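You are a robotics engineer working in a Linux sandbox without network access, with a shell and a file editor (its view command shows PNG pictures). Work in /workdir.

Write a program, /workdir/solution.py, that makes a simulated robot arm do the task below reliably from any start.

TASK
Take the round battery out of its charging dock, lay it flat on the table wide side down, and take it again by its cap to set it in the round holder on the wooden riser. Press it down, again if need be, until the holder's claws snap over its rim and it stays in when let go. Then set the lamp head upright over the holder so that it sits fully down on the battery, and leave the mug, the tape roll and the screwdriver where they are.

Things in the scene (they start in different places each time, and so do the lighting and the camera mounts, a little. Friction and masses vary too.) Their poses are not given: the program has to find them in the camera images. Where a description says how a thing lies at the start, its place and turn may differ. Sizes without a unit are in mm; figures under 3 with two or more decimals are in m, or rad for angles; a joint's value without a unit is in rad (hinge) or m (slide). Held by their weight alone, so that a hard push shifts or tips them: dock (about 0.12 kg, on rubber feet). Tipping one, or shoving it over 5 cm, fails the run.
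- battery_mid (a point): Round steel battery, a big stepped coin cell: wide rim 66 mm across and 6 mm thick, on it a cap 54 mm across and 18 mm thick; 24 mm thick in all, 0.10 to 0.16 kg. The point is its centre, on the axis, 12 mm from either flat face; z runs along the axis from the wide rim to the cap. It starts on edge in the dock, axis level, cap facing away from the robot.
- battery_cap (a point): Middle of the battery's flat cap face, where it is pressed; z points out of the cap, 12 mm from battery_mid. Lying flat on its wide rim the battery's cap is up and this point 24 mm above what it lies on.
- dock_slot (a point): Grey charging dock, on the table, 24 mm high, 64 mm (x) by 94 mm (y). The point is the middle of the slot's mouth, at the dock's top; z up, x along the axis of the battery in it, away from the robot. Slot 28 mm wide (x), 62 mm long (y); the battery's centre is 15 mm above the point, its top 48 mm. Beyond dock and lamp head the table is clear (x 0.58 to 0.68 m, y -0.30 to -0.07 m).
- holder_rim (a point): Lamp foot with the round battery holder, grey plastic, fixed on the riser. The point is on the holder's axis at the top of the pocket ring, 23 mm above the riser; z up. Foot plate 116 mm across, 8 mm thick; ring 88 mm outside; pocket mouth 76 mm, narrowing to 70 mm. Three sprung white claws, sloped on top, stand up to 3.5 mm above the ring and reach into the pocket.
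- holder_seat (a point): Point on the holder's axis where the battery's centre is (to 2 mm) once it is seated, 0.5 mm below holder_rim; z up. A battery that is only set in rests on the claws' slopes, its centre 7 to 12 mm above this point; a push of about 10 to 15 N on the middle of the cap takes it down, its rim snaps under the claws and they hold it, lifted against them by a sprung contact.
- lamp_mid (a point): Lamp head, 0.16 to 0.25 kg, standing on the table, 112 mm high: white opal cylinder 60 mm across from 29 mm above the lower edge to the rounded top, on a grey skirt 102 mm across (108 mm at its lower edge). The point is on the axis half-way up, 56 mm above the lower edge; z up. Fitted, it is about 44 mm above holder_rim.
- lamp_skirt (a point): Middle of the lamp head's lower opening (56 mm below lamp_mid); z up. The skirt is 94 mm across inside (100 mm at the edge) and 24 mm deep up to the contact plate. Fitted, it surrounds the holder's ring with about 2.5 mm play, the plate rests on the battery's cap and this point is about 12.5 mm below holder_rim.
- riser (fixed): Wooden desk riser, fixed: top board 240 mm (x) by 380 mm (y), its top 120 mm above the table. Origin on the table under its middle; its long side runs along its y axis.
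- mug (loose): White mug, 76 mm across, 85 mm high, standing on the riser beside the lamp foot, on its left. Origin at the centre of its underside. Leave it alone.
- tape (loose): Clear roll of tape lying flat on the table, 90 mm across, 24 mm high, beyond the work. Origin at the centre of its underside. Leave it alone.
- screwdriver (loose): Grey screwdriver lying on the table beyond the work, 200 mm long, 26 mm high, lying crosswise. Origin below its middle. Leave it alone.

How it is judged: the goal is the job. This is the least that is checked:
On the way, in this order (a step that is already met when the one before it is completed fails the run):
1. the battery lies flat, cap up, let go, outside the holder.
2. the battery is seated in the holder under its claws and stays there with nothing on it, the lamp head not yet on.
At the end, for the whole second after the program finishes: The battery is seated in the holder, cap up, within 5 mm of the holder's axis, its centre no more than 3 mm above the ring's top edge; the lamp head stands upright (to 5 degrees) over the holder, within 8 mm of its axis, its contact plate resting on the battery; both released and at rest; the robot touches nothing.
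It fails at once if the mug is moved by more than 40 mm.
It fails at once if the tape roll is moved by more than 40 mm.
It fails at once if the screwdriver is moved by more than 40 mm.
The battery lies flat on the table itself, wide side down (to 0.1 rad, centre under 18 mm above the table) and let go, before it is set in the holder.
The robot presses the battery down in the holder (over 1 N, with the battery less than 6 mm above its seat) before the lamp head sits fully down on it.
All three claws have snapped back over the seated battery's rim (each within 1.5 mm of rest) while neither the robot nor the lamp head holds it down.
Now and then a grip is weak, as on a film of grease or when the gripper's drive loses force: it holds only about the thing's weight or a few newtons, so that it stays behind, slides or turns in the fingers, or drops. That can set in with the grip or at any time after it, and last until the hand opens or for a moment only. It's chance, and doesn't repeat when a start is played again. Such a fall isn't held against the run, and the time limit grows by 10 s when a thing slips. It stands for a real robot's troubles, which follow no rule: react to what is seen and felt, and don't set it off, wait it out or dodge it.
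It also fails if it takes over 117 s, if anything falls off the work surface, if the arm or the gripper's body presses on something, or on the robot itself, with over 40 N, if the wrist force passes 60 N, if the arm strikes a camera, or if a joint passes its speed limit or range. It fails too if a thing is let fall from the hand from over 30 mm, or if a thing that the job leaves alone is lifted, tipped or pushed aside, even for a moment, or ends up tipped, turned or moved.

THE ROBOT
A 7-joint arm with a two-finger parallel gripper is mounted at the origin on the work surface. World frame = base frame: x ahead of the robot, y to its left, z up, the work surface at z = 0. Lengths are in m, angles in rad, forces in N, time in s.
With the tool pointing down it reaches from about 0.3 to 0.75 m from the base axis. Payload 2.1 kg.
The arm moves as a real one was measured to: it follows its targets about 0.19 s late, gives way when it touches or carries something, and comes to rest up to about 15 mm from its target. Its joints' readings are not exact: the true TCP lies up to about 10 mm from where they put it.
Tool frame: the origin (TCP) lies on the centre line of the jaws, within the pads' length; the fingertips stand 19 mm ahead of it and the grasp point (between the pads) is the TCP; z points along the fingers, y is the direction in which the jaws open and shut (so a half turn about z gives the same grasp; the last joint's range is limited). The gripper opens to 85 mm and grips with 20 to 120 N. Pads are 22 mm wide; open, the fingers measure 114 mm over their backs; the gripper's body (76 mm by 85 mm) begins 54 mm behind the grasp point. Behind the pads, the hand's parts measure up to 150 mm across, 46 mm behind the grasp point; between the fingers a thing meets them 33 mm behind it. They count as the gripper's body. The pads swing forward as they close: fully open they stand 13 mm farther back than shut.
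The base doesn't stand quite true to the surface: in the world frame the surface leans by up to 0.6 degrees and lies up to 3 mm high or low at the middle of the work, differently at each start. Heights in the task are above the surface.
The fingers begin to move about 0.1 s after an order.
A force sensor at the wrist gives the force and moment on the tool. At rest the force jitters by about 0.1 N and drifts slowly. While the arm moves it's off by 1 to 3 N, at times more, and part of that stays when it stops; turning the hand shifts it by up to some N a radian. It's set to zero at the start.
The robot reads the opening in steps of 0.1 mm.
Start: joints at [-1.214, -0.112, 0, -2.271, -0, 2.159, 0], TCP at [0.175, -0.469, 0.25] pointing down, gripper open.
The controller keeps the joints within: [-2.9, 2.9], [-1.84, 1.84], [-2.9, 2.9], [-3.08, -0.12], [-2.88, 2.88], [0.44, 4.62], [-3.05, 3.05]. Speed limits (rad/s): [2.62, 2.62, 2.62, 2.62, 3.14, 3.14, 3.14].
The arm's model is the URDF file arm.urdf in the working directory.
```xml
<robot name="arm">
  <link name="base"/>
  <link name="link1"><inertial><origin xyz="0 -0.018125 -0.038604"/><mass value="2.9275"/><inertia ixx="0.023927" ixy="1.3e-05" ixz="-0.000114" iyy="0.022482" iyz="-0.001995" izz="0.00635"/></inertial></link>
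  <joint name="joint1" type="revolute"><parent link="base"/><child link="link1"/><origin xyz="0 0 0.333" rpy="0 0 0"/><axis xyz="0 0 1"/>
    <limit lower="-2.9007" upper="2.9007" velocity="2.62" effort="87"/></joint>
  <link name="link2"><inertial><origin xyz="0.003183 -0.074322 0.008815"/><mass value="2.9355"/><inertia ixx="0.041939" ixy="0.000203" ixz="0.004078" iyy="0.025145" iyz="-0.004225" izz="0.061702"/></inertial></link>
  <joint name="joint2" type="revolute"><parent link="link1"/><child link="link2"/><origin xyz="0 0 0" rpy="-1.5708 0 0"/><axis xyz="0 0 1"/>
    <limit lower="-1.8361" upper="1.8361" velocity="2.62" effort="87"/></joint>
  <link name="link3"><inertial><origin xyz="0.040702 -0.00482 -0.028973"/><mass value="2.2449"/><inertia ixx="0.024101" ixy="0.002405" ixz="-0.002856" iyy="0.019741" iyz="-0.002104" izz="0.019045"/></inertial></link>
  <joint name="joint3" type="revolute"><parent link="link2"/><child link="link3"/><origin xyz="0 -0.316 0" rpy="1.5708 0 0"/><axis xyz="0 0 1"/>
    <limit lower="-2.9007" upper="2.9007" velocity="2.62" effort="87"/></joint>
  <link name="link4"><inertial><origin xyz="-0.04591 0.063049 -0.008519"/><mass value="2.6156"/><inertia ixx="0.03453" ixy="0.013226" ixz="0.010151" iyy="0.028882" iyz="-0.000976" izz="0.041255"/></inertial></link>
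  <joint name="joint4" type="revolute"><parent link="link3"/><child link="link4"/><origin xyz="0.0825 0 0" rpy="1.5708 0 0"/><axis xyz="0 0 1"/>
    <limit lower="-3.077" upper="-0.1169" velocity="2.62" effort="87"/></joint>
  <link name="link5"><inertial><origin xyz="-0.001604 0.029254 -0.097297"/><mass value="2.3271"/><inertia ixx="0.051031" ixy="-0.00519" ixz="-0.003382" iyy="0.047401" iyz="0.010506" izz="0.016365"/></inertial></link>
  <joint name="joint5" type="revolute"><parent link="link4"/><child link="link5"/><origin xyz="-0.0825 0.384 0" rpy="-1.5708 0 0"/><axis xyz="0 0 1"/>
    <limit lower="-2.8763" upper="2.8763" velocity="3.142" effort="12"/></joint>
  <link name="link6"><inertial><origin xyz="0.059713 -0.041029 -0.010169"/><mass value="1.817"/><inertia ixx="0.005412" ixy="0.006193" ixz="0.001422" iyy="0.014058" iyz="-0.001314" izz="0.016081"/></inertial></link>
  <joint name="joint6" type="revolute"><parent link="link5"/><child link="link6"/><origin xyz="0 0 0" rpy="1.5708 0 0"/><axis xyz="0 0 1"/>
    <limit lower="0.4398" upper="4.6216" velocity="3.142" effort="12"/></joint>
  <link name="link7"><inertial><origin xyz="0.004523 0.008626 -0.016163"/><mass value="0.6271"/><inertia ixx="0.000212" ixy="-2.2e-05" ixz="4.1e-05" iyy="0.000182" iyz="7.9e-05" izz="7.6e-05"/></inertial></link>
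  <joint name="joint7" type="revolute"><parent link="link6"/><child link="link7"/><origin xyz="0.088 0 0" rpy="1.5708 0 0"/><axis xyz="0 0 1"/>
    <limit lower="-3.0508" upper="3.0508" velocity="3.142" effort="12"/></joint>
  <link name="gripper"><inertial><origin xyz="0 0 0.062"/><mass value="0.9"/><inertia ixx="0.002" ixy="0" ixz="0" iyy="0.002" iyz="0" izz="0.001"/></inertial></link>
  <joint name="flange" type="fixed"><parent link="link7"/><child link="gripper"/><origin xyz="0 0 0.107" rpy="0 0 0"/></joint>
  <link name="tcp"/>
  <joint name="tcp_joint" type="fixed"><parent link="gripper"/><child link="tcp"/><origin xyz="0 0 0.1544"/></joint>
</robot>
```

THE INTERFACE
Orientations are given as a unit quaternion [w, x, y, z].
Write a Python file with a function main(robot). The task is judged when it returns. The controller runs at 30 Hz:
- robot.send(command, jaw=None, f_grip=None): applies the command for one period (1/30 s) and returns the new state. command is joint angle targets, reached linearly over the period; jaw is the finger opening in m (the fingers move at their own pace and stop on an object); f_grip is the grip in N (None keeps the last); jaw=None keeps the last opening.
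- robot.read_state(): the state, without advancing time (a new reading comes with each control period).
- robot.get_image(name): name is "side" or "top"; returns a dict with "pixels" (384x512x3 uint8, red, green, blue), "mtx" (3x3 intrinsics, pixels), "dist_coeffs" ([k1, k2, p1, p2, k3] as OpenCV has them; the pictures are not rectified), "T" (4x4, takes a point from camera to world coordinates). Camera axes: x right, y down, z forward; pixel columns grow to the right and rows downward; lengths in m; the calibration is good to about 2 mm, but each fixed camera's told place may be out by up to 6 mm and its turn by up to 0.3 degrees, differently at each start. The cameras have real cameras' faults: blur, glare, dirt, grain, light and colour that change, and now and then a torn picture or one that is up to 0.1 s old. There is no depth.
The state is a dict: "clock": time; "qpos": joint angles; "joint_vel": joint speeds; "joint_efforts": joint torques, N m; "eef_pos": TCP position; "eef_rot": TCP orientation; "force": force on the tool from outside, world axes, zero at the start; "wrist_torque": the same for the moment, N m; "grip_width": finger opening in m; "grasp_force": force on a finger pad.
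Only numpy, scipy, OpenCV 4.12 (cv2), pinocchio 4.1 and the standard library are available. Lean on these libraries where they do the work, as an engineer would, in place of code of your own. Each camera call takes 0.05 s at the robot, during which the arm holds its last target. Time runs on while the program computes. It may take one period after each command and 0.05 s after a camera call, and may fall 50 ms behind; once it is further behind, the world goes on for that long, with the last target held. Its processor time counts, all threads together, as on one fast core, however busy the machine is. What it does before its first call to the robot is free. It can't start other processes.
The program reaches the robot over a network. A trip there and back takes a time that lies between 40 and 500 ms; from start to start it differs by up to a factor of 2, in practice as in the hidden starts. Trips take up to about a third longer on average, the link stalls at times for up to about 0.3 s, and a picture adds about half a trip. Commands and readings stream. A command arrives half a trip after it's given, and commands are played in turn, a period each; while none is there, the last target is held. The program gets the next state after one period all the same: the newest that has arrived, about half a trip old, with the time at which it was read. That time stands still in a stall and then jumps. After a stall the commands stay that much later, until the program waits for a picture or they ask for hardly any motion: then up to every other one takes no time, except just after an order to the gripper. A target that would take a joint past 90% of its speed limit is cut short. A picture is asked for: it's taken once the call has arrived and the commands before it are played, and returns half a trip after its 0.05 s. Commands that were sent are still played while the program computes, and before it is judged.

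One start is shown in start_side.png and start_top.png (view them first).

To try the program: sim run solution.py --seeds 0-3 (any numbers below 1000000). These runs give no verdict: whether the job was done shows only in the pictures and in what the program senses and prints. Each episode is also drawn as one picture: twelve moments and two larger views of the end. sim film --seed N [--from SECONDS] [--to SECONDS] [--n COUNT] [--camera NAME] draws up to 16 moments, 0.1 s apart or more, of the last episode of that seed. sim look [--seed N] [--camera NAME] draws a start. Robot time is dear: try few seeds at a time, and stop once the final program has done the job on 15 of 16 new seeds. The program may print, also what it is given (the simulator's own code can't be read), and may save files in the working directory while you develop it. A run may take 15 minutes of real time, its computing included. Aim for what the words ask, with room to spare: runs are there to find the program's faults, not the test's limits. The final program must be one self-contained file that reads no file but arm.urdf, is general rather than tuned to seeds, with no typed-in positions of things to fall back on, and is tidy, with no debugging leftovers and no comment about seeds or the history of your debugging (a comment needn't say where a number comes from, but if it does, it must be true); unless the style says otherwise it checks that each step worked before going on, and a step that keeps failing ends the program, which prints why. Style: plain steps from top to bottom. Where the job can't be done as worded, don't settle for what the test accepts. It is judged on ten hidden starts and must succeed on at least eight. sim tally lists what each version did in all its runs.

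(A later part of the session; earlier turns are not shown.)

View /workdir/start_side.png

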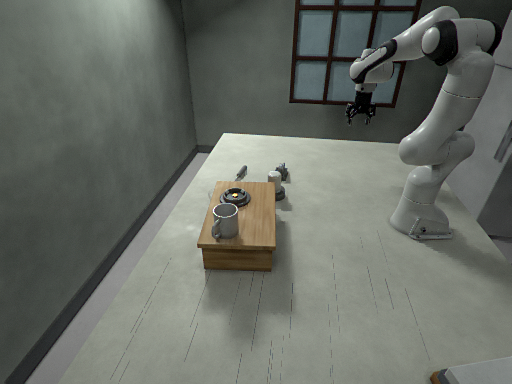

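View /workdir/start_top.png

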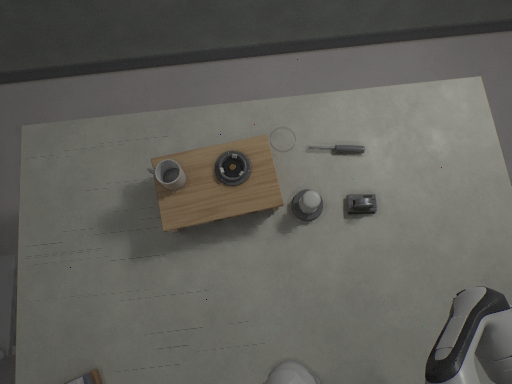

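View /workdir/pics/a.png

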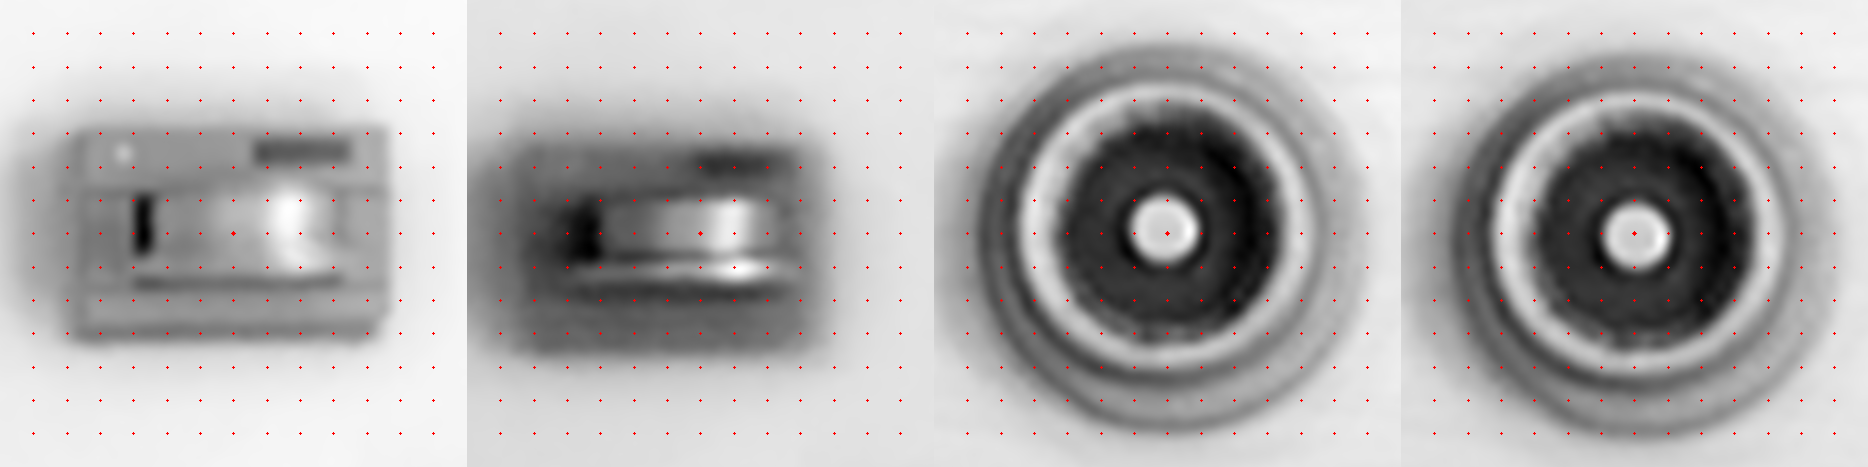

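```bash
cd /workdir; cat > solution.py <<'E'
"""Move the battery from its dock into the lamp holder and fit the lamp head over it.

The top camera finds the things to within about a centimetre; everything finer is found by touch.
"""
from collections import namedtuple
from functools import partial
from itertools import product

import cv2
import numpy as np
import pinocchio as pin
from scipy.interpolate import CubicSpline
from scipy.optimize import minimize

cv2.setNumThreads(1)

RATE = 30
UP = np.array([0.0, 0.0, 1.0])
TRIES = 3

# Sizes of the things, in m.
RIM_RADIUS, CAP_RADIUS, RIM_HEIGHT, BATTERY_HEIGHT = 0.033, 0.027, 0.006, 0.024
DOCK_SIZE, DOCK_HEIGHT, AXIS_OVER_DOCK = (0.064, 0.094), 0.024, 0.015
RISER_SIZE, RISER_HEIGHT = (0.240, 0.380), 0.120
PLATE_RADIUS, RING_RADIUS, RING_HEIGHT = 0.058, 0.044, 0.023
SEATED_CAP = 0.0345  # top of the seated battery, over the riser
SKIRT_RADIUS, SKIRT_HEIGHT, SKIRT_DEPTH = 0.054, 0.029, 0.024
OPAL_RADIUS, LAMP_HEIGHT = 0.030, 0.112
MUG_RADIUS, MUG_HEIGHT = 0.038, 0.085
BATTERY_WEIGHT, LAMP_WEIGHT = 1.3, 2.0  # N
OPEN, HALF_PAD = 0.085, 0.011

# Parts of the table, as (x from, x to, y from, y to).
WORK_AREA = (0.30, 0.68, -0.54, 0.06)
RISER_AREA = (0.36, 0.78, -0.06, 0.46)


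class Failed(Exception):
    """A step did not work; the text says why."""


def turn(yaw):
    return pin.rpy.rpyToMatrix(0.0, 0.0, yaw)


def heading(yaw):
    return turn(yaw)[:, 0]


def at_height(point, z):
    return np.array([point[0], point[1], z])


def around(point, reach):
    return point[0] - reach, point[0] + reach, point[1] - reach, point[1] + reach


# ---------------------------------------------------------------------------------------------- vision
# An edge model has a row for each edge point: its position, its outward normal, and the contrast
# expected there (+1 darker inside, -1 lighter inside, 0 either way). Its origin is under the thing.

Found = namedtuple("Found", "point yaw score")


def circle(radius, z, contrast, count=36):
    angle = np.linspace(0, 2 * np.pi, count, endpoint=False)
    normal = np.c_[np.cos(angle), np.sin(angle), np.zeros(count)]
    return np.c_[radius * normal + z * UP, normal, np.full(count, contrast)]


def rectangle(size, z, contrast, spacing, middle=(0, 0)):
    xs, ys = (np.linspace(-0.42, 0.42, round(length / spacing)) * length for length in size)
    rows = []
    for side in (-1, 1):
        rows += [(side * size[0] / 2, y, z, side, 0, 0, contrast) for y in ys]
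        rows += [(x, side * size[1] / 2, z, 0, side, 0, contrast) for x in xs]
    return np.array(rows) + [*middle, 0, 0, 0, 0, 0]


def outline(lower, upper, sight):
    """Outline of an upright prism seen from the direction `sight`: near lower and far upper edges."""
    near = lower[:, 3:6] @ sight > 0
    return np.vstack([lower[near], upper[~near]])


HOLDER_PLATE = circle(PLATE_RADIUS, 0, 1), circle(PLATE_RADIUS, 0.008, 1)
HOLDER_MARKS = np.vstack([circle(0.036, RING_HEIGHT, 1, 24), circle(RING_RADIUS, RING_HEIGHT, -1, 18),
                          circle(0.010, 0.016, -1, 12)])
DOCK_BODY = rectangle(DOCK_SIZE, 0.002, 1, 0.006), rectangle(DOCK_SIZE, DOCK_HEIGHT, 1, 0.006)
DOCK_MARKS = np.vstack([rectangle((0.007, 0.029), DOCK_HEIGHT, 1, 0.003, (0.0245, -0.0205)),  # label
                        rectangle((0.018, 0.007), DOCK_HEIGHT, 1, 0.003, (0.003, 0.027))])  # end of the slot
LAMP_SKIRT = circle(SKIRT_RADIUS, 0.002, 1, 48), circle(0.051, 0.027, 1, 48)
LAMP_OPAL = circle(OPAL_RADIUS, SKIRT_HEIGHT, -1, 24), circle(OPAL_RADIUS, 0.104, 0, 24)
MUG_BODY = circle(MUG_RADIUS, 0, 0), circle(MUG_RADIUS, MUG_HEIGHT, 0)
MUG_MOUTH = circle(0.033, MUG_HEIGHT, 0, 24)
BATTERY_RIM = circle(RIM_RADIUS, 0.001, 0), circle(RIM_RADIUS, RIM_HEIGHT, 0)
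BATTERY_CAP = circle(CAP_RADIUS, BATTERY_HEIGHT, 0)
RISER_BOARD = rectangle(RISER_SIZE, 0, -1, 0.015)


def holder_edges(sight):
    return np.vstack([outline(*HOLDER_PLATE, sight), HOLDER_MARKS])


def dock_edges(sight):
    return np.vstack([outline(*DOCK_BODY, sight), DOCK_MARKS])


def lamp_edges(sight):
    return np.vstack([outline(*LAMP_SKIRT, sight), outline(*LAMP_OPAL, sight)])


def mug_edges(sight):
    return np.vstack([outline(*MUG_BODY, sight), MUG_MOUTH])


def battery_edges(sight):
    return np.vstack([outline(*BATTERY_RIM, sight), BATTERY_CAP])


def riser_edges(sight):
    return RISER_BOARD


class View:
    """Finds edge models in the median of a few pictures, by brightness or by warmth of colour."""

    def __init__(self, shots, by_warmth=False):
        self.mtx, self.dist, self.pose = (np.array(shots[0][key]) for key in ("mtx", "dist_coeffs", "T"))
        mix = np.float32([1, 0, -1] if by_warmth else [1, 1, 1])
        frames = [np.log(shot["pixels"].astype(np.float32) + 10) @ mix for shot in shots]
        picture = np.median([frame - frame.mean() for frame in frames], axis=0)
        picture = cv2.GaussianBlur(picture, (0, 0), 1.5 if by_warmth else 0.6)
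        slope = np.dstack([cv2.Scharr(picture, cv2.CV_32F, 1, 0), cv2.Scharr(picture, cv2.CV_32F, 0, 1)])
        size = np.linalg.norm(slope, axis=2)
        # Scaled by the local contrast, so that edges count under glare and smears too.
        self.slope = slope / (cv2.GaussianBlur(size, (0, 0), 2.5) + 2 * np.median(size))[..., None]
        self.grid_step = 0.008 if by_warmth else 0.004

    def project(self, points):
        local = (points - self.pose[:3, 3]) @ self.pose[:3, :3]
        pixels = cv2.projectPoints(local.reshape(-1, 3), np.zeros(3), np.zeros(3), self.mtx, self.dist)[0]
        return pixels.reshape(*points.shape[:-1], 2).astype(np.float32)

    def place(self, model, point, yaw):
        """Pixels, picture normals and contrasts of a model's edges in a given pose."""
        rotation = turn(yaw)
        edges = model((self.pose[:3, 3] - point) @ rotation)
        world = point + edges[:, :3] @ rotation.T
        pixels, outside = self.project(np.stack([world, world + 0.002 * edges[:, 3:6] @ rotation.T]))
        normals = outside - pixels
        return pixels, normals / np.linalg.norm(normals, axis=1, keepdims=True), np.float32(edges[:, 6])

    def match(self, pixels, normals, contrast):
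        """Mean edge strength for each row of pixels."""
        slope = cv2.remap(self.slope, pixels, None, cv2.INTER_CUBIC if len(pixels) == 1 else cv2.INTER_LINEAR)
        across = slope[..., 0] * normals[:, 0] + slope[..., 1] * normals[:, 1]
        along = slope[..., 0] * normals[:, 1] - slope[..., 1] * normals[:, 0]
        across = np.where(contrast == 0, np.abs(across), across * contrast)
        return np.mean(np.maximum(across, -0.3 * across) - 0.5 * np.abs(along), axis=-1)

    def find(self, model, area, z, yaws=(0.0,)):
        """Best pose of a model standing at height z. Within a tile its picture is only shifted."""
        xs, ys = np.arange(*area[:2], self.grid_step), np.arange(*area[2:], self.grid_step)
        candidates = []
        for tile in product(np.array_split(xs, len(xs) // 36 + 1), np.array_split(ys, len(ys) // 36 + 1)):
            grid = np.stack(np.meshgrid(*tile, [z]), axis=-1).reshape(-1, 3)
            middle = grid.mean(axis=0)
            shifts = self.project(grid) - self.project(middle)
            for yaw in yaws:
                pixels, normals, contrast = (part[::2] for part in self.place(model, middle, yaw))
                scores = self.match(pixels + shifts[:, None], normals, contrast)
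                candidates.append(Found(grid[scores.argmax()], yaw, scores.max()))
        candidates.sort(key=lambda found: -found.score)
        return max((self.refine(model, found, len(yaws) > 1) for found in candidates[:4]),
                   key=lambda found: found.score)

    def refine(self, model, start, turns):
        def pose(step):
            return start.point + [step[0], step[1], 0], start.yaw + (step[2] / 0.05 if turns else 0)

        def cost(step):
            pixels, normals, contrast = self.place(model, *pose(step))
            return -self.match(pixels[None], normals, contrast)[0]

        simplex = 0.002 * np.eye(4, 3, -1) if turns else 0.002 * np.eye(3, 2, -1)
        best = minimize(cost, simplex[0], method="Nelder-Mead",
                        options=dict(initial_simplex=simplex, xatol=2e-4, fatol=0.01, maxfev=70))
        return Found(*pose(best.x), -best.fun)


def require(found, name, least=0.55):
    if found.score < least:
        raise Failed(f"the {name} is not to be seen (match {found.score:.2f})")
    return found


class Scene:
    """Where the things are, as the camera has them, and what touch has added to that."""

    def __init__(self, shots):
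        view = View(shots)
        self.holder = require(view.find(holder_edges, RISER_AREA, RISER_HEIGHT), "holder").point
        self.riser = require(View(shots, by_warmth=True).find(
            riser_edges, around(self.holder + [0, 0.06, 0], 0.11), RISER_HEIGHT, np.arange(-0.3, 0.31, 0.05)), "riser")
        self.mug = require(view.find(mug_edges, around(self.riser.point + [0, 0.13, 0], 0.12), RISER_HEIGHT), "mug").point
        self.lamp = require(view.find(lamp_edges, WORK_AREA, 0), "lamp head").point
        self.dock = require(view.find(dock_edges, WORK_AREA, 0, np.arange(-0.9, 0.91, 0.15)), "dock")
        self.offset = np.zeros(3)  # from the camera's coordinates to the arm's own
        self.battery = None  # under the battery once it lies flat, as the camera has it
        self.axis = None  # foot of the holder's axis, in the arm's coordinates

    def distance(self, points, ignore=()):
        """Distance of each point from the nearest thing (the table not counted)."""
        def prism(side, z, top):
            over = z - top
            return np.hypot(np.maximum(side, 0), np.maximum(over, 0)) + np.minimum(np.maximum(side, over), 0)

        def cylinder(middle, radius, top):
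            return prism(np.linalg.norm(points[:, :2] - middle[:2], axis=1) - radius, points[:, 2], top)

        def box(found, size, top):
            side = np.abs((points - found.point) @ turn(found.yaw))[:, :2] - np.array(size) / 2
            side = np.linalg.norm(np.maximum(side, 0), axis=1) + np.minimum(side.max(axis=1), 0)
            return prism(side, points[:, 2], top)

        distances = [box(self.riser, RISER_SIZE, RISER_HEIGHT),
                     cylinder(self.holder, RING_RADIUS, RISER_HEIGHT + SEATED_CAP),
                     cylinder(self.mug, MUG_RADIUS + 0.03, RISER_HEIGHT + MUG_HEIGHT),  # with its handle
                     prism(WORK_AREA[1] - 0.01 - points[:, 0], points[:, 2], 0.026)]  # tape and screwdriver
        if "lamp" not in ignore:
            distances += [cylinder(self.lamp, SKIRT_RADIUS, self.lamp[2] + SKIRT_HEIGHT),
                          cylinder(self.lamp, OPAL_RADIUS, self.lamp[2] + LAMP_HEIGHT)]
        if "dock" not in ignore:
            distances.append(box(self.dock, DOCK_SIZE, DOCK_HEIGHT))
            if self.battery is None and "battery" not in ignore:
                distances.append(box(self.dock, (BATTERY_HEIGHT, 2 * RIM_RADIUS), 0.072))
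        return np.min(distances, axis=0)


# ------------------------------------------------------------------------------------------ kinematics

MODEL = pin.buildModelFromUrdf("arm.urdf")
DATA = MODEL.createData()
TCP, FLANGE = MODEL.getFrameId("tcp"), MODEL.getFrameId("gripper")
LOWER, UPPER = MODEL.lowerPositionLimit + 0.12, MODEL.upperPositionLimit - 0.12
UPPER[3] = -0.65  # keeps the elbow from stretching out

# Spheres (x, y, z, radius) that stand for the open fingers and the hand, in the tool's frame,
# and for the forearm and wrist, in their joints' frames.
FINGER_SPHERES = np.array([(0, side * y, z, radius) for side in (-1, 1) for y, z, radius in
                           ((0.046, 0.0, 0.014), (0.050, -0.023, 0.017), (0.055, -0.046, 0.021))])
HAND_SPHERES = np.array([(0, -0.012, -0.085, 0.042), (0, 0.012, -0.085, 0.042), (0, 0, -0.125, 0.042),
                         (0, 0, -0.175, 0.048), (0, 0, -0.22, 0.05), (0, 0, -0.26, 0.052), (0, 0, -0.30, 0.048)])
ARM_SPHERES = {5: np.array([(0, 0, -0.30, 0.065), (0, 0, -0.22, 0.065), (0, 0.07, -0.15, 0.045),
                            (0, 0.08, -0.08, 0.042), (0, 0.075, 0, 0.058), (0, 0.03, 0, 0.058), (0, -0.02, 0, 0.056)]),
               7: np.array([(0.042, 0.042, 0.082, 0.033)])}


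def hand(yaw, tilt=0.0):
    """Tool rotation: the jaws open across `yaw`, and the fingers lean from straight down towards it."""
    return pin.rpy.rpyToMatrix(0.0, -tilt, yaw) @ np.diag([1.0, -1.0, -1.0])


def fingertip(opening):
    """How far the fingertips stand ahead of the TCP; the pads swing on links about 57 mm long."""
    return 0.019 - 0.057 * (0.9945 - np.sqrt(1 - (opening / 0.114 - 0.104) ** 2))


def tool_pose(q):
    pin.framesForwardKinematics(MODEL, DATA, q)
    return DATA.oMf[TCP].translation.copy(), DATA.oMf[TCP].rotation.copy()


def jacobian(q, frame=TCP):
    return pin.computeFrameJacobian(MODEL, DATA, q, frame, pin.LOCAL_WORLD_ALIGNED)


def solve(point, rotation, q):
    """Joint angles near q for a tool pose, or None if there are none within the limits."""
    for _ in range(30):
        at, turned = tool_pose(q)
        error = np.concatenate([point - at, pin.log3(rotation @ turned.T)])
        if np.abs(error).max() < 2e-5:
            return q
        jac = jacobian(q)
        step = jac.T @ np.linalg.solve(jac @ jac.T + 1e-4 * np.eye(6), error)
        q = np.clip(q + step / max(1.0, np.abs(step).max() / 0.4), LOWER, UPPER)
    return None


def posture(point, yaw, tilt=0.0):
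    """Joint angles with the elbow up for a tool pose, or None."""
    rotation = hand(yaw, tilt)
    wrist = point - 0.26 * rotation[:, 2]
    bearing = np.arctan2(wrist[1], wrist[0])
    guess = [bearing, 0.3, 0, -2.0, 0, 2.3 + tilt * np.cos(yaw - bearing), bearing - yaw]
    return solve(point, rotation, np.clip(guess, LOWER, UPPER))


def placed(spheres, point, rotation):
    return np.c_[point + spheres[:, :3] @ rotation.T, spheres[:, 3]]


def room_for(scene, spheres, ignore=()):
    return np.min(scene.distance(spheres[:, :3], ignore) - spheres[:, 3])


def clearance(scene, q, load=None, ignore=()):
    """Least distance of the arm, and of the spheres it carries, from the things and the table."""
    pose = tool_pose(q)
    body = np.vstack([placed(HAND_SPHERES, *pose)] + [
        placed(spheres, DATA.oMi[joint].translation, DATA.oMi[joint].rotation)
        for joint, spheres in ARM_SPHERES.items()])
    front = placed(FINGER_SPHERES if load is None else np.vstack([FINGER_SPHERES, load]), *pose)
    return min(room_for(scene, np.vstack([body, front]), ignore), np.min(body[:, 2] - body[:, 3]))


def route(start, goal, arch=0.0, count=13):
    """Joint angles along a straight line of the TCP, arched upwards by `arch`; None if out of reach."""
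    first, last = tool_pose(start)[0], tool_pose(goal)[0]
    knots = []
    for share in np.linspace(0, 1, count):
        q = start + share * (goal - start)
        point = first + share * (last - first) + arch * (1 - (2 * share - 1) ** 4) * UP
        knots.append(solve(point, tool_pose(q)[1], q))
        if knots[-1] is None:
            return None
    return np.array(knots)


def clear_route(scene, start, goal, load=None, ignore=()):
    """The lowest route that keeps clear of the things."""
    room = partial(clearance, scene, load=load, ignore=ignore)
    needed = min(0.03, room(start) - 0.004, room(goal) - 0.004)
    for arch in np.arange(0, 0.25, 0.03):
        knots = route(start, goal, arch, 21)
        if knots is not None and all(room(q) >= needed for q in knots):
            return knots
    return None


# ---------------------------------------------------------------------------------------------- motion

class Arm:
    """Moves the arm along reference angles. The arm is a soft spring with sticky joints, so each
    target is set off from the reference by the stretch that friction and wanted forces call for."""

    JOINT_STIFFNESS = np.diag([40.0, 30, 50, 25, 35, 25, 10])
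    FLANGE_STIFFNESS = np.diag([400.0, 400, 400, 15, 15, 15])
    FRICTION = np.array([0.8, 1.15, 0.78, 0.62, 0.73, 0.73, 0.29])
    BIAS = np.array([-0.15, -1.2, 0.2, 0.6, 0.1, -0.08, 0.0])
    TOP_SPEED = np.array([1.3, 1.3, 1.3, 1.3, 1.7, 1.7, 2.2])

    def __init__(self, robot):
        self.robot = robot
        self.state = robot.read_state()
        self.q = np.array(self.state["qpos"])
        self.trim = np.zeros(7)  # learnt correction of the reference
        self.sliding = np.zeros(7)  # the way each joint last moved, -1 to 1
        self.push = 0.0  # downward force to exert, N; negative to carry a load
        self.jaw, self.grip_force = OPEN, 40.0
        self.lag = 0.5  # from an order to the reading that shows it, s

    @property
    def point(self):
        """The TCP, as the joints' readings have it."""
        return np.array(self.state["eef_pos"])

    @property
    def rotation(self):
        return tool_pose(np.array(self.state["qpos"]))[1]

    @property
    def width(self):
        return self.state["grip_width"]

    def step(self, q, trim=None):
        """One control period. Returns whether the reading is a new one."""
        trim = self.trim if trim is None else trim
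        moved = q + trim - self.q - self.trim
        self.sliding = np.clip(self.sliding + np.clip(moved / 0.0004, -0.6, 0.6), -1, 1)
        self.q, self.trim = q, trim
        flange = jacobian(q, FLANGE)
        stiffness = self.JOINT_STIFFNESS + flange.T @ self.FLANGE_STIFFNESS @ flange
        torque = self.FRICTION * self.sliding + self.BIAS - self.push * jacobian(q)[2]
        before = self.state["clock"]
        self.state = self.robot.send(q + trim + np.linalg.solve(stiffness, torque),
                                     jaw=self.jaw, f_grip=self.grip_force)
        return self.state["clock"] > before

    def rest(self, least=0.0):
        """Wait until the last order has shown and arm and fingers are still. Returns the force at rest."""
        start, still = self.state["clock"], []
        while len(still) < 3 and self.state["clock"] < start + self.lag + 2:
            width = self.width
            if self.step(self.q):
                moving = np.abs(self.state["joint_vel"]).max() > 0.012 or abs(self.width - width) > 0.00025
                early = self.state["clock"] < start + self.lag + least
                still = [] if moving or early else still + [self.state["force"]]
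        return np.mean(still or [self.state["force"]], axis=0)

    def follow(self, knots, speed, keep_trim=True):
        points = np.array([tool_pose(q)[0] for q in knots])
        spans = np.maximum(np.linalg.norm(np.diff(points, axis=0), axis=1) / speed,
                           np.max(np.abs(np.diff(knots, axis=0)) / self.TOP_SPEED, axis=1)) + 1e-6
        times = np.concatenate([[0], np.cumsum(spans)])
        spline, trim = CubicSpline(times / times[-1], knots), self.trim
        count = round((1.45 * times[-1] + 0.3) * RATE)
        for share in (1 - np.cos(np.linspace(0, np.pi, count + 1)[1:])) / 2:
            self.step(spline(share), trim if keep_trim else trim * (1 - share))

    def line(self, point, rotation=None, speed=0.2):
        """Move the TCP straight to a point nearby."""
        goal = solve(point, tool_pose(self.q)[1] if rotation is None else rotation, self.q)
        knots = None if goal is None else route(self.q, goal, count=5)
        if knots is None:
            raise Failed(f"the point {np.round(point, 3)} is out of reach")
        self.follow(knots, speed)

    def travel(self, scene, goal, load=None, ignore=()):
        """Move to the joint angles `goal`, over whatever is in the way."""
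        knots = None if goal is None else clear_route(scene, self.q, goal, load, ignore)
        if knots is None:
            raise Failed("there is no clear way for the arm")
        self.follow(knots, 0.55 if load is None else 0.4, keep_trim=False)

    def settle(self, tolerance=0.001):
        """Come to rest, and trim away what is left between reference and readings."""
        force = self.rest()
        for _ in range(2):
            error = self.q - self.state["qpos"]
            miss = jacobian(self.q) @ error
            if np.linalg.norm(miss[:3]) < tolerance and np.linalg.norm(miss[3:]) < 12 * tolerance:
                break
            for _ in range(6):
                self.step(self.q, self.trim + np.clip(error, -0.03, 0.03) / 6)
            force = self.rest()
        return force

    def touch(self, direction, reach, speed=0.025, threshold=2.5, tolerance=0.003):
        """Creep in a direction until something pushes back. Returns the TCP there, or None."""
        free = self.settle(tolerance)
        start, rotation = tool_pose(self.q)
        gone, felt = 0.0, 0
        for count in range(round((reach / speed + self.lag + 0.5) * RATE)):
            gone = min(reach, gone + speed * min(1, (count + 1) / 4) / RATE)
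            q = solve(start + gone * direction, rotation, self.q)
            if self.step(self.q if q is None else q):
                felt = felt + 1 if (free - self.state["force"]) @ direction > threshold else 0
            if felt == 2:
                contact = self.point
                self.follow(np.array([self.q, solve(start + ((contact - start) @ direction) * direction,
                                                    rotation, self.q)]), 1.0)
                return contact
        return None

    def touch_down(self, lowest, what, **options):
        contact = self.touch(-UP, tool_pose(self.q)[0][2] - lowest, **options)
        if contact is None:
            raise Failed(f"felt nothing where {what} should be")
        return contact

    def rise(self, height, speed=0.2):
        self.line(tool_pose(self.q)[0] + height * UP, speed=speed)

    def fingers(self, opening, force=40.0):
        self.jaw, self.grip_force = opening, force
        self.rest(0.15)

    def release(self):
        self.push, self.sliding = 0.0, np.zeros(7)
        self.fingers(OPEN, self.grip_force)

    def holds(self, radius):
        return abs(self.width - 2 * radius) < 0.004

    def pictures(self):
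        shots, clocks = [], []
        for _ in range(3):
            shots.append(self.robot.get_image("top"))
            self.state = self.robot.read_state()
            clocks.append(self.state["clock"])
        self.lag = min(np.diff(clocks))  # a picture takes a little longer than a trip there and back
        return shots


# -------------------------------------------------------------------------------------------- planning

def dock_grasp(tilt):
    """TCP relative to the battery's centre, in the dock's frame, for a hand that leans back by `tilt`:
    the pads lie on the cap, their corners 5 mm short of the rim and 4 mm above the dock."""
    tip, sin, cos = fingertip(2 * CAP_RADIUS), np.sin(tilt), np.cos(tilt)
    return np.array([RIM_HEIGHT - BATTERY_HEIGHT / 2 + 0.005 + tip * sin + HALF_PAD * cos, 0,
                     -AXIS_OVER_DOCK + 0.004 + tip * cos + HALF_PAD * sin])


def plan_pick(scene):
    """How far to lean the hand back at the dock: as far as reach and the lamp head allow, since the
    rest of the quarter turn has to be made leaning forwards, close to the table."""
    middle = scene.dock.point + (DOCK_HEIGHT + AXIS_OVER_DOCK) * UP
    options = []
    for tilt in np.radians([42, 38, 34, 30, 26, 22, 18]):
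        grasp = middle + turn(scene.dock.yaw) @ dock_grasp(tilt)
        poses = [posture(grasp + shift, scene.dock.yaw, -tilt)
                 for shift in (-0.012 * UP, 0.07 * UP + 0.015 * heading(scene.dock.yaw))]
        if all(q is not None and q[3] < -0.85 for q in poses):
            options.append((min(clearance(scene, poses[0], ignore=("dock",)), 0.028), tilt))
    if not options:
        raise Failed("the dock is out of reach")
    return max(options)[1]


def plan_lay(scene, tilt, start, load):
    """Where to lay the battery, and the hand's yaw there: near the dock, with room for the leaning
    arm now and for the upright hand afterwards."""
    lean = np.pi / 2 - tilt
    grasp = dock_grasp(tilt)
    options = []
    for x, y in product(np.arange(0.40, 0.645, 0.04), np.arange(-0.46, -0.02, 0.04)):
        spot = np.array([x, y, 0])
        room = room_for(scene, np.array([(x, y, 0.012, 0.06), (x, y, 0.08, 0.075)]), ("battery",))
        if room < 0.02 or np.hypot(x, y) > 0.70:
            continue
        for yaw in np.arctan2(y, x) + np.radians(np.arange(-100, 101, 20)):
            point = spot - grasp[2] * heading(yaw) + (grasp[0] + BATTERY_HEIGHT / 2) * UP
            effort = np.linalg.norm(spot - scene.dock.point) + 0.1 * abs(yaw - scene.dock.yaw)
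            options.append((effort, point, yaw))
    options.sort(key=lambda option: option[0])
    best = (0.012, None, None)
    for _, point, yaw in options:
        if room_for(scene, placed(HAND_SPHERES, point, hand(yaw, lean)), ("battery",)) < 0.03:
            continue
        q = posture(point, yaw, lean)
        room = -1 if q is None else clearance(scene, q, ignore=("battery",)) + 0.0
        if room > best[0] + 0.002:
            over = solve(point + 0.04 * UP, hand(yaw, lean), q)
            if over is not None and clear_route(scene, start, over, load, ("battery",)) is not None:
                best = (room, point, over)
        if best[0] > 0.028 - 0.03 * max(0, lean - 1):
            break
    if best[1] is None:
        raise Failed("there is no room to lay the battery down")
    return best[2]


def plan_upright(scene, point, ignore):
    """Two yaws of the upright hand, a quarter turn apart, with the most room for the open fingers."""
    def room(first):
        return min(0.025, *(room_for(scene, placed(FINGER_SPHERES, point, hand(yaw)), ignore)
                            for yaw in first + np.radians([0, 30, 60, 90])))

    first = max(np.radians([-90, -75, -105, -60, -120, -45, -135, -30, -15, 0]), key=room)
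    return first, first + np.pi / 2


# ----------------------------------------------------------------------------------------------- steps

def look(arm, scene):
    """Draw the arm back, out of the camera's way, and take pictures."""
    y = np.clip(arm.point[1], -0.45, -0.25)
    arm.travel(scene, posture(np.array([0.25, y, 0.24]), -0.5))
    arm.rest()
    return View(arm.pictures())


def grip_in_dock(arm, scene, tilt):
    """Grip the standing battery across its cap. The opening tells cap from rim and from a miss."""
    yaw, grasp = scene.dock.yaw, dock_grasp(tilt)
    point = scene.dock.point + scene.offset + (DOCK_HEIGHT + AXIS_OVER_DOCK) * UP + turn(yaw) @ grasp
    arm.travel(scene, posture(point + 0.06 * UP, yaw, -tilt))
    arm.line(point + 0.012 * UP)
    contact = arm.touch_down(point[2] - 0.035, "the dock", speed=0.02, threshold=2.0)
    dock_top = contact[2] - fingertip(OPEN) * np.cos(tilt) - HALF_PAD * np.sin(tilt)
    scene.offset[2] = dock_top - DOCK_HEIGHT
    point[2] = dock_top + AXIS_OVER_DOCK + grasp[2]
    for _ in range(4):
        arm.line(point)
        arm.settle(0.0015)
        arm.fingers(0.03, 70.0)
        print(f"gripped {1000 * arm.width:.1f} mm in the dock")
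        if arm.holds(CAP_RADIUS):
            return
        point += (0.006 if arm.width > 2 * CAP_RADIUS else -0.009) * heading(yaw)
        arm.release()
    arm.rise(0.06)
    raise Failed("the fingers do not find the battery's cap")


def lay_battery(arm, scene):
    """Take the battery from the dock and lay it on the table, cap up."""
    tilt = plan_pick(scene)
    grasp = dock_grasp(tilt)
    middle = -grasp @ hand(0, -tilt)  # the battery's centre in the tool's frame
    load = np.array([(*middle, RIM_RADIUS + 0.002)])
    grip_in_dock(arm, scene, tilt)
    arm.push = -BATTERY_WEIGHT
    arm.rise(0.045, speed=0.1)
    over = plan_lay(scene, tilt, arm.q, load)
    arm.rest()
    laid = None
    if arm.holds(CAP_RADIUS):
        arm.travel(scene, over, load, ("battery",))
        flat = scene.offset[2] + grasp[0] + BATTERY_HEIGHT / 2
        arm.line(at_height(tool_pose(arm.q)[0], flat + 0.022))
        contact = arm.touch(-UP, 0.045, threshold=2.0)
        print("lay", tilt, contact, flat, arm.width)
        if contact is not None and arm.holds(CAP_RADIUS):
            laid = contact + arm.rotation @ middle
    arm.release()
    arm.rise(0.05)

    view = look(arm, scene)
    battery = view.find(battery_edges, WORK_AREA if laid is None else around(laid, 0.04), 0)
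    print("battery", battery, laid)
    scene.battery = require(battery, "battery lying flat").point
    if laid is not None and np.linalg.norm((laid - scene.battery)[:2]) < 0.018:
        scene.offset[:2] = (laid - scene.battery)[:2]
    print("offset", scene.offset)


def centre_and_grip(arm, point, yaws, radius, force):
    """Squeeze a round thing at one yaw and grip it at the other, which centres it both ways.
    Returns where its axis is in the tool's frame."""
    arm.line(point)
    arm.settle(0.002)
    arm.fingers(2 * radius - 0.02, 20.0)
    squeezed = arm.point
    if not arm.holds(radius):
        return None
    arm.release()
    across = heading(yaws[1])
    arm.line(point + ((squeezed - point) @ across) * across, hand(yaws[1]))
    arm.settle(0.0015)
    arm.fingers(2 * radius - 0.02, force)
    print("centre", point, squeezed, arm.point, arm.width)
    return np.array([(squeezed - arm.point) @ across, 0, 0]) if arm.holds(radius) else None


def feel_holder(arm, scene, yaw, under):
    """Find the holder's axis with the battery as a feeler: down on the riser beside the foot plate,
    then sideways against the ring from two directions. `under` is the middle of the battery's
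    underside in the tool's frame."""
    guess = scene.holder + scene.offset
    aside = PLATE_RADIUS + RIM_RADIUS + 0.012
    load = np.array([(*under, RIM_RADIUS)])
    # At 45 degrees to the jaws the rim stands out beyond the fingers.
    right, near = heading(yaw - np.pi / 4 - np.pi / 4), heading(yaw + np.pi)
    height = under[2]
    arm.travel(scene, posture(guess + aside * right + (height + 0.06) * UP, yaw), load)
    arm.line(guess + aside * right + (height + 0.018) * UP)
    if not arm.holds(CAP_RADIUS):
        raise Failed("the battery slipped from the fingers")
    contact = arm.touch_down(guess[2] + height - 0.025, "the riser")
    guess[2] = contact[2] - height
    print("riser z", guess[2], scene.offset[2])
    touches = []
    for side in (right, near):
        if touches:
            arm.line(tool_pose(arm.q)[0] + 0.008 * right + 0.06 * near)
        arm.line(guess + (RING_RADIUS + RIM_RADIUS + 0.014) * side + (height + 0.013) * UP)
        contact = arm.touch(-side, 0.034, speed=0.02, threshold=2.0)
        if contact is None or not arm.holds(CAP_RADIUS):
            raise Failed("felt nothing where the holder's ring should be")
        touches.append((contact + arm.rotation @ under)[:2])
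    arm.line(tool_pose(arm.q)[0] + 0.005 * near)
    chord = touches[1] - touches[0]
    inward = np.array([chord[1], -chord[0]]) / np.linalg.norm(chord)
    axis = np.mean(touches, axis=0) + inward * np.sqrt((RING_RADIUS + RIM_RADIUS) ** 2 - chord @ chord / 4)
    print("axis", axis, guess, scene.holder)
    scene.axis = at_height(axis, guess[2])


def set_battery(arm, scene):
    """Take the flat battery by its cap and set it on the holder's claws."""
    foot = scene.battery + scene.offset
    yaws = plan_upright(scene, foot + 0.027 * UP, ())
    arm.travel(scene, posture(foot + 0.07 * UP, yaws[0]))
    arm.line(foot + (fingertip(OPEN) + 0.014) * UP)
    table = arm.touch_down(foot[2] - 0.015, "the table")[2] - fingertip(OPEN)
    print("table", table, scene.offset[2])
    scene.offset[2] = table - scene.battery[2]
    point = at_height(foot, table + 0.012 + fingertip(2 * CAP_RADIUS))
    under = centre_and_grip(arm, point, yaws, CAP_RADIUS, 90.0)
    if under is None:
        raise Failed("the fingers do not find the battery's cap")
    under[2] = arm.point[2] - table
    arm.push = -BATTERY_WEIGHT
    arm.rise(0.05, speed=0.15)

    feel_holder(arm, scene, 0.0, under)
    over = scene.axis - hand(0) @ under
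    arm.line(at_height(tool_pose(arm.q)[0], over[2] + 0.038))
    arm.line(over + 0.038 * UP)
    contact = arm.touch_down(over[2] + 0.003, "the holder", speed=0.02, tolerance=0.0008)
    print("set", contact - over, arm.width)
    arm.release()
    arm.rise(0.025)


def height_on_axis(arm, scene, expected, what):
    """Touch down with shut fingers on the holder's axis; returns the height over the riser."""
    tip = scene.axis + fingertip(0) * UP
    arm.line(tip + (expected + 0.006) * UP)
    return arm.touch_down(tip[2] + expected - 0.025, what, speed=0.02, threshold=2.0, tolerance=0.0015)[2] - tip[2]


def press_battery(arm, scene):
    """Press the middle of the cap until the claws snap over the rim; check that it stays down."""
    arm.fingers(0.0, 60.0)
    before = height_on_axis(arm, scene, SEATED_CAP + 0.014, "the battery")
    for push in np.r_[np.linspace(0, 26, 36), np.full(10, 26)]:
        arm.push = push
        arm.step(arm.q)
    force = arm.rest()
    pressed = arm.point[2] - scene.axis[2] - fingertip(0)
    for push in np.linspace(26, 0, 10):
        arm.push = push
        arm.step(arm.q)
    after = height_on_axis(arm, scene, SEATED_CAP + 0.008, "the battery")
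    print("press", before, pressed, after, force)
    arm.rise(0.03)
    if abs(after - SEATED_CAP) > 0.003:
        raise Failed(f"the battery stands {1000 * (after - SEATED_CAP):.1f} mm off its seat")


def fit_lamp(arm, scene):
    """Take the lamp head by its opal cylinder and lower it over the holder."""
    grip_height = LAMP_HEIGHT - 0.022
    point = scene.lamp + scene.offset + grip_height * UP
    yaws = plan_upright(scene, point, ("lamp",))
    arm.jaw = OPEN
    arm.travel(scene, posture(point + 0.055 * UP, yaws[0]))
    arm.settle(0.004)
    under = centre_and_grip(arm, point, yaws, OPAL_RADIUS, 70.0)
    if under is None:
        raise Failed("the fingers do not find the lamp head")
    under[2] = arm.point[2] - point[2] + grip_height
    arm.push = -LAMP_WEIGHT
    fitted = scene.axis + (SEATED_CAP - SKIRT_DEPTH) * UP - hand(0) @ under
    over = fitted + (SKIRT_DEPTH + 0.035) * UP
    arm.line(at_height(tool_pose(arm.q)[0], over[2]))
    arm.travel(scene, posture(over, 0), np.array([(0, 0, under[2] - SKIRT_RADIUS, SKIRT_RADIUS)]), ("lamp",))
    arm.line(fitted + (SKIRT_DEPTH + 0.012) * UP)
    contact = arm.touch_down(fitted[2] - 0.02, "the battery", threshold=4.0, tolerance=0.0008)
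    print("lamp", contact - fitted, arm.width)
    arm.release()
    arm.rise(0.065)
    scene.lamp = scene.holder + (SEATED_CAP - SKIRT_DEPTH) * UP

    arm.fingers(0.0, 60.0)
    top = SEATED_CAP - SKIRT_DEPTH + LAMP_HEIGHT
    height = height_on_axis(arm, scene, top + 0.012, "the lamp head")
    print("lamp top", height - top)
    arm.rise(0.05)
    view = look(arm, scene)
    print(view.find(lamp_edges, around(scene.holder, 0.04), scene.lamp[2]), scene.holder)


def main(robot):
    arm = Arm(robot)
    try:
        scene = Scene(arm.pictures())
        for step in (lay_battery, set_battery, press_battery, fit_lamp):
            step(arm, scene)
            print(step.__name__, arm.state["clock"])
    except Failed as error:
        print(f"Stopped: {error}")
E
cat > dev/tv.py <<'E'
import pickle,glob,time,sys
sys.path.insert(0,'.')
from solution import *
np.set_printoptions(precision=3,suppress=True,linewidth=160)
def crop(shots,model,p,yaw,half=24,k=6,draw=True):
    v=View(shots);c=v.project(p+[0,0,.02]).round().astype(int);im=np.median([s['pixels'] for s in shots],0).astype(np.uint8)
    im=cv2.getRectSubPix(im,(2*half+1,2*half+1),(float(c[0]),float(c[1])))[...,::-1]
    im=cv2.resize(cv2.normalize(im,None,0,255,cv2.NORM_MINMAX),None,fx=k,fy=k,interpolation=cv2.INTER_CUBIC)
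    if draw:
      for u in v.place(model,p,yaw)[0]:
        cv2.circle(im,tuple(int(x) for x in ((u-c+half+.5)*k)),1,(0,0,255),-1)
    return im
if __name__=='__main__':
  A={k:[] for k in 'dh'};out=[]
  for f in sorted(glob.glob('data/start*.pkl')):
    d=pickle.load(open(f,'rb'))['top'];t=time.process_time();s=Scene(d);t=time.process_time()-t;out.append(s)
    print('%.2f'%t,s.riser.point-s.holder,'%.2f %.2f'%s.riser[1:],s.mug-s.riser.point,'%.2f %.2f'%(s.dock.score,View(d).refine(holder_edges,Found(s.holder,0,0),0).score))
    A['d'].append(crop(d,dock_edges,*s.dock[:2],20,4));A['h'].append(crop(d,holder_edges,s.holder,0,20,4))
  cv2.imwrite('pics/a.png',np.vstack([np.hstack(A[k][i:i+8]) for k in A for i in range(0,24,8)]))
  pickle.dump(out,open('data/layouts.pkl','wb'))
E
python3 dev/tv.py
cat > dev/tp.py <<'E'
import pickle,time,sys
sys.path.insert(0,'.')
from solution import *
np.set_printoptions(precision=2,suppress=True,linewidth=170)
Q0=np.array([-1.214,-.112,0,-2.271,0,2.159,0])
for i,s in enumerate(pickle.load(open('data/layouts.pkl','rb'))):
  try:
    t=time.process_time();tilt=plan_pick(s);g=dock_grasp(tilt);p=s.dock.point+.039*UP+turn(s.dock.yaw)@g
    q=posture(p,s.dock.yaw,-tilt);c=clearance(s,q,ignore=('dock',));up=solve(p+.045*UP,hand(s.dock.yaw,-tilt),q)
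    r0=clear_route(s,Q0,posture(p+.06*UP,s.dock.yaw,-tilt))
    load=np.array([(*(-g@hand(0,-tilt)),.035)]);o=plan_lay(s,tilt,up,load);t=time.process_time()-t
    P,R=tool_pose(o);lo=solve(P-.04*UP,R,o);r=clear_route(s,up,o,load,('battery',))
    print(i,'%.2fs tilt %d clr %.3f'%(t,np.degrees(tilt)+.5,c),r0 is not None,'lay',P,'%.3f'%clearance(s,lo,ignore=('battery',)),o,'zmax %.2f'%max(tool_pose(k)[0][2] for k in r),np.degrees(plan_upright(s,s.lamp+.09*UP,('lamp',))[0]))
  except Failed as e:print(i,e,s.dock,s.lamp)
E
python3 dev/tp.py
```

View /workdir/pics/a.png

```text
0.56 [0.022 0.073 0.   ] 0.03 1.50 [0.017 0.122 0.   ] 1.17 1.22
0.62 [-0.016  0.032  0.   ] -0.15 1.45 [0.027 0.132 0.   ] 1.39 0.98
0.63 [-0.002  0.046  0.   ] -0.12 1.44 [0.001 0.131 0.   ] 1.31 1.21
0.62 [0.001 0.073 0.   ] 0.14 1.55 [-0.01   0.119  0.   ] 1.09 1.18
0.62 [0.002 0.075 0.   ] -0.13 1.44 [0.049 0.125 0.   ] 1.37 1.22
0.48 [0.031 0.075 0.   ] -0.07 1.47 [-0.024  0.137  0.   ] 1.15 1.26
0.65 [-0.029  0.054  0.   ] -0.03 1.38 [0.021 0.123 0.   ] 1.35 1.14
0.74 [0.013 0.029 0.   ] -0.08 1.42 [0.036 0.128 0.   ] 1.40 1.32
0.72 [-0.029  0.073  0.   ] 0.09 1.44 [-0.041  0.126  0.   ] 1.36 1.21
0.71 [0.008 0.098 0.   ] -0.11 1.49 [0.012 0.134 0.   ] 1.44 1.21
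0.44 [0.024 0.024 0.   ] -0.13 1.52 [0.054 0.123 0.   ] 1.18 1.27
0.62 [-0.015  0.028  0.   ] 0.08 1.39 [-0.046  0.122  0.   ] 1.05 1.05
0.71 [-0.016  0.06   0.   ] 0.11 1.49 [-0.016  0.128  0.   ] 1.37 1.13
0.71 [0.027 0.024 0.   ] -0.07 1.42 [0.044 0.132 0.   ] 1.19 1.19
0.65 [0.019 0.088 0.   ] -0.10 1.50 [0.045 0.129 0.   ] 1.34 1.21
0.48 [0.009 0.097 0.   ] -0.14 1.49 [0.016 0.134 0.   ] 1.57 1.29
0.72 [-0.019  0.063  0.   ] -0.12 1.46 [0.013 0.122 0.   ] 1.32 0.98
0.67 [-0.002  0.108  0.   ] -0.04 1.39 [-0.029  0.135  0.   ] 1.41 1.08
0.71 [0.019 0.076 0.   ] -0.04 1.55 [0.026 0.119 0.   ] 1.38 1.32
0.73 [0.016 0.044 0.   ] -0.13 1.49 [0.003 0.135 0.   ] 1.41 1.33
0.68 [-0.     0.022  0.   ] 0.04 1.48 [-0.039  0.126  0.   ] 0.64 1.23
0.74 [0.003 0.104 0.   ] 0.01 1.53 [0.017 0.127 0.   ] 1.25 1.16
0.70 [-0.006  0.023  0.   ] -0.12 1.45 [0.055 0.126 0.   ] 1.11 1.24
0.70 [-0.006  0.035  0.   ] -0.12 1.51 [0.034 0.124 0.   ] 0.79 1.13
0 0.04s tilt 42 clr 0.068 True lay [ 0.39 -0.34  0.07] 0.044 [-1.31  0.44  0.31 -2.2   0.94  2.22 -2.45] zmax 0.17 -90.0
1 0.04s tilt 42 clr 0.068 True lay [ 0.47 -0.38  0.07] 0.043 [-1.88  0.9   1.18 -2.26  1.19  3.22 -2.33] zmax 0.11 -45.0
2 0.02s tilt 42 clr 0.068 True lay [ 0.39 -0.34  0.07] 0.044 [-1.45  0.36  0.49 -2.38  1.3   2.47 -2.49] zmax 0.11 0.0
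3 0.03s tilt 42 clr 0.068 True lay [ 0.55 -0.3   0.07] 0.032 [-1.63  0.89  1.12 -2.21  1.06  3.19 -2.18] zmax 0.11 -90.0
4 0.03s tilt 42 clr 0.068 True lay [ 0.39 -0.22  0.07] 0.044 [-1.77  0.74  0.91 -2.93 -0.16  3.96 -0.86] zmax 0.11 -90.0
5 0.04s tilt 30 clr 0.074 True lay [ 0.43 -0.46  0.07] 0.029 [-1.62  0.69  0.58 -2.02  1.2   2.41 -2.45] zmax 0.11 -90.0
6 0.03s tilt 42 clr 0.068 True lay [ 0.43 -0.38  0.07] 0.031 [-1.46  0.48  0.54 -2.22  1.18  2.52 -2.37] zmax 0.11 -90.0
7 0.07s tilt 42 clr 0.054 True lay [ 0.55 -0.18  0.07] 0.029 [-0.31  0.54 -0.   -2.57 -0.    3.95 -0.  ] zmax 0.11 -90.0
8 0.04s tilt 42 clr 0.068 True lay [ 0.39 -0.22  0.07] 0.042 [-1.41  0.15  0.69 -2.67  1.9   2.56 -2.74] zmax 0.11 -90.0
9 0.04s tilt 42 clr 0.068 True lay [ 0.51 -0.26  0.07] 0.030 [-1.75  0.91  1.24 -2.29  1.46  3.25 -2.62] zmax 0.11 -90.0
10 0.02s tilt 42 clr 0.068 True lay [ 0.39 -0.22  0.07] 0.044 [-1.41  0.15  0.69 -2.67  1.9   2.56 -2.74] zmax 0.11 -90.0
11 there is no room to lay the battery down Found(point=array([ 0.38, -0.2 ,  0.  ]), yaw=np.float64(0.20431755546917502), score=np.float64(1.0543427467346191)) [ 0.52 -0.21  0.  ]
12 0.04s tilt 30 clr 0.039 True lay [ 0.39 -0.34  0.07] 0.029 [-1.78  0.91  0.71 -2.71 -0.44  4.1  -0.74] zmax 0.11 -90.0
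13 0.04s tilt 34 clr 0.075 True lay [ 0.43 -0.3   0.07] 0.034 [-1.67  0.84  0.75 -2.7  -0.35  4.01 -0.72] zmax 0.11 -90.0
14 0.03s tilt 42 clr 0.068 True lay [ 0.39 -0.42  0.07] 0.033 [-2.12  0.95  1.27 -2.31  1.39  3.29 -2.57] zmax 0.11 -135.0
15 0.03s tilt 42 clr 0.068 True lay [ 0.55 -0.22  0.07] 0.030 [-1.34  0.75  0.81 -2.52 -0.12  3.72 -0.72] zmax 0.11 -90.0
16 0.04s tilt 42 clr 0.055 True lay [ 0.43 -0.14  0.07] 0.040 [-0.31  0.5  -0.   -2.91 -0.    4.25 -0.  ] zmax 0.11 -90.0
17 0.03s tilt 42 clr 0.023 True lay [ 0.47 -0.35  0.07] 0.044 [-1.19  0.57  0.32 -2.    0.86  2.21 -2.34] zmax 0.11 -90.0
18 0.03s tilt 42 clr 0.068 True lay [ 0.55 -0.26  0.07] 0.034 [-0.43  0.57 -0.   -2.48 -0.    3.89 -0.  ] zmax 0.11 -90.0
19 0.03s tilt 42 clr 0.048 True lay [ 0.55 -0.14  0.07] 0.032 [-1.57  0.97  1.28 -2.32  1.37  3.31 -2.56] zmax 0.11 -90.0
20 there is no room to lay the battery down Found(point=array([ 0.48, -0.03,  0.  ]), yaw=np.float64(0.0701404897403511), score=np.float64(0.6399251818656921)) [ 0.52 -0.29  0.  ]
21 0.11s tilt 22 clr 0.068 True lay [ 0.43 -0.46  0.07] 0.017 [-1.66  0.76  0.57 -2.    1.27  2.29 -2.55] zmax 0.11 -90.0
22 0.03s tilt 42 clr 0.055 True lay [ 0.55 -0.42  0.07] 0.044 [-1.59  0.89  0.96 -2.02  0.83  3.1  -1.91] zmax 0.11 -90.0
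23 0.04s tilt 42 clr 0.068 True lay [ 0.47 -0.46  0.07] 0.031 [-1.82  0.88  1.05 -2.13  0.94  3.15 -2.04] zmax 0.11 -90.0
```

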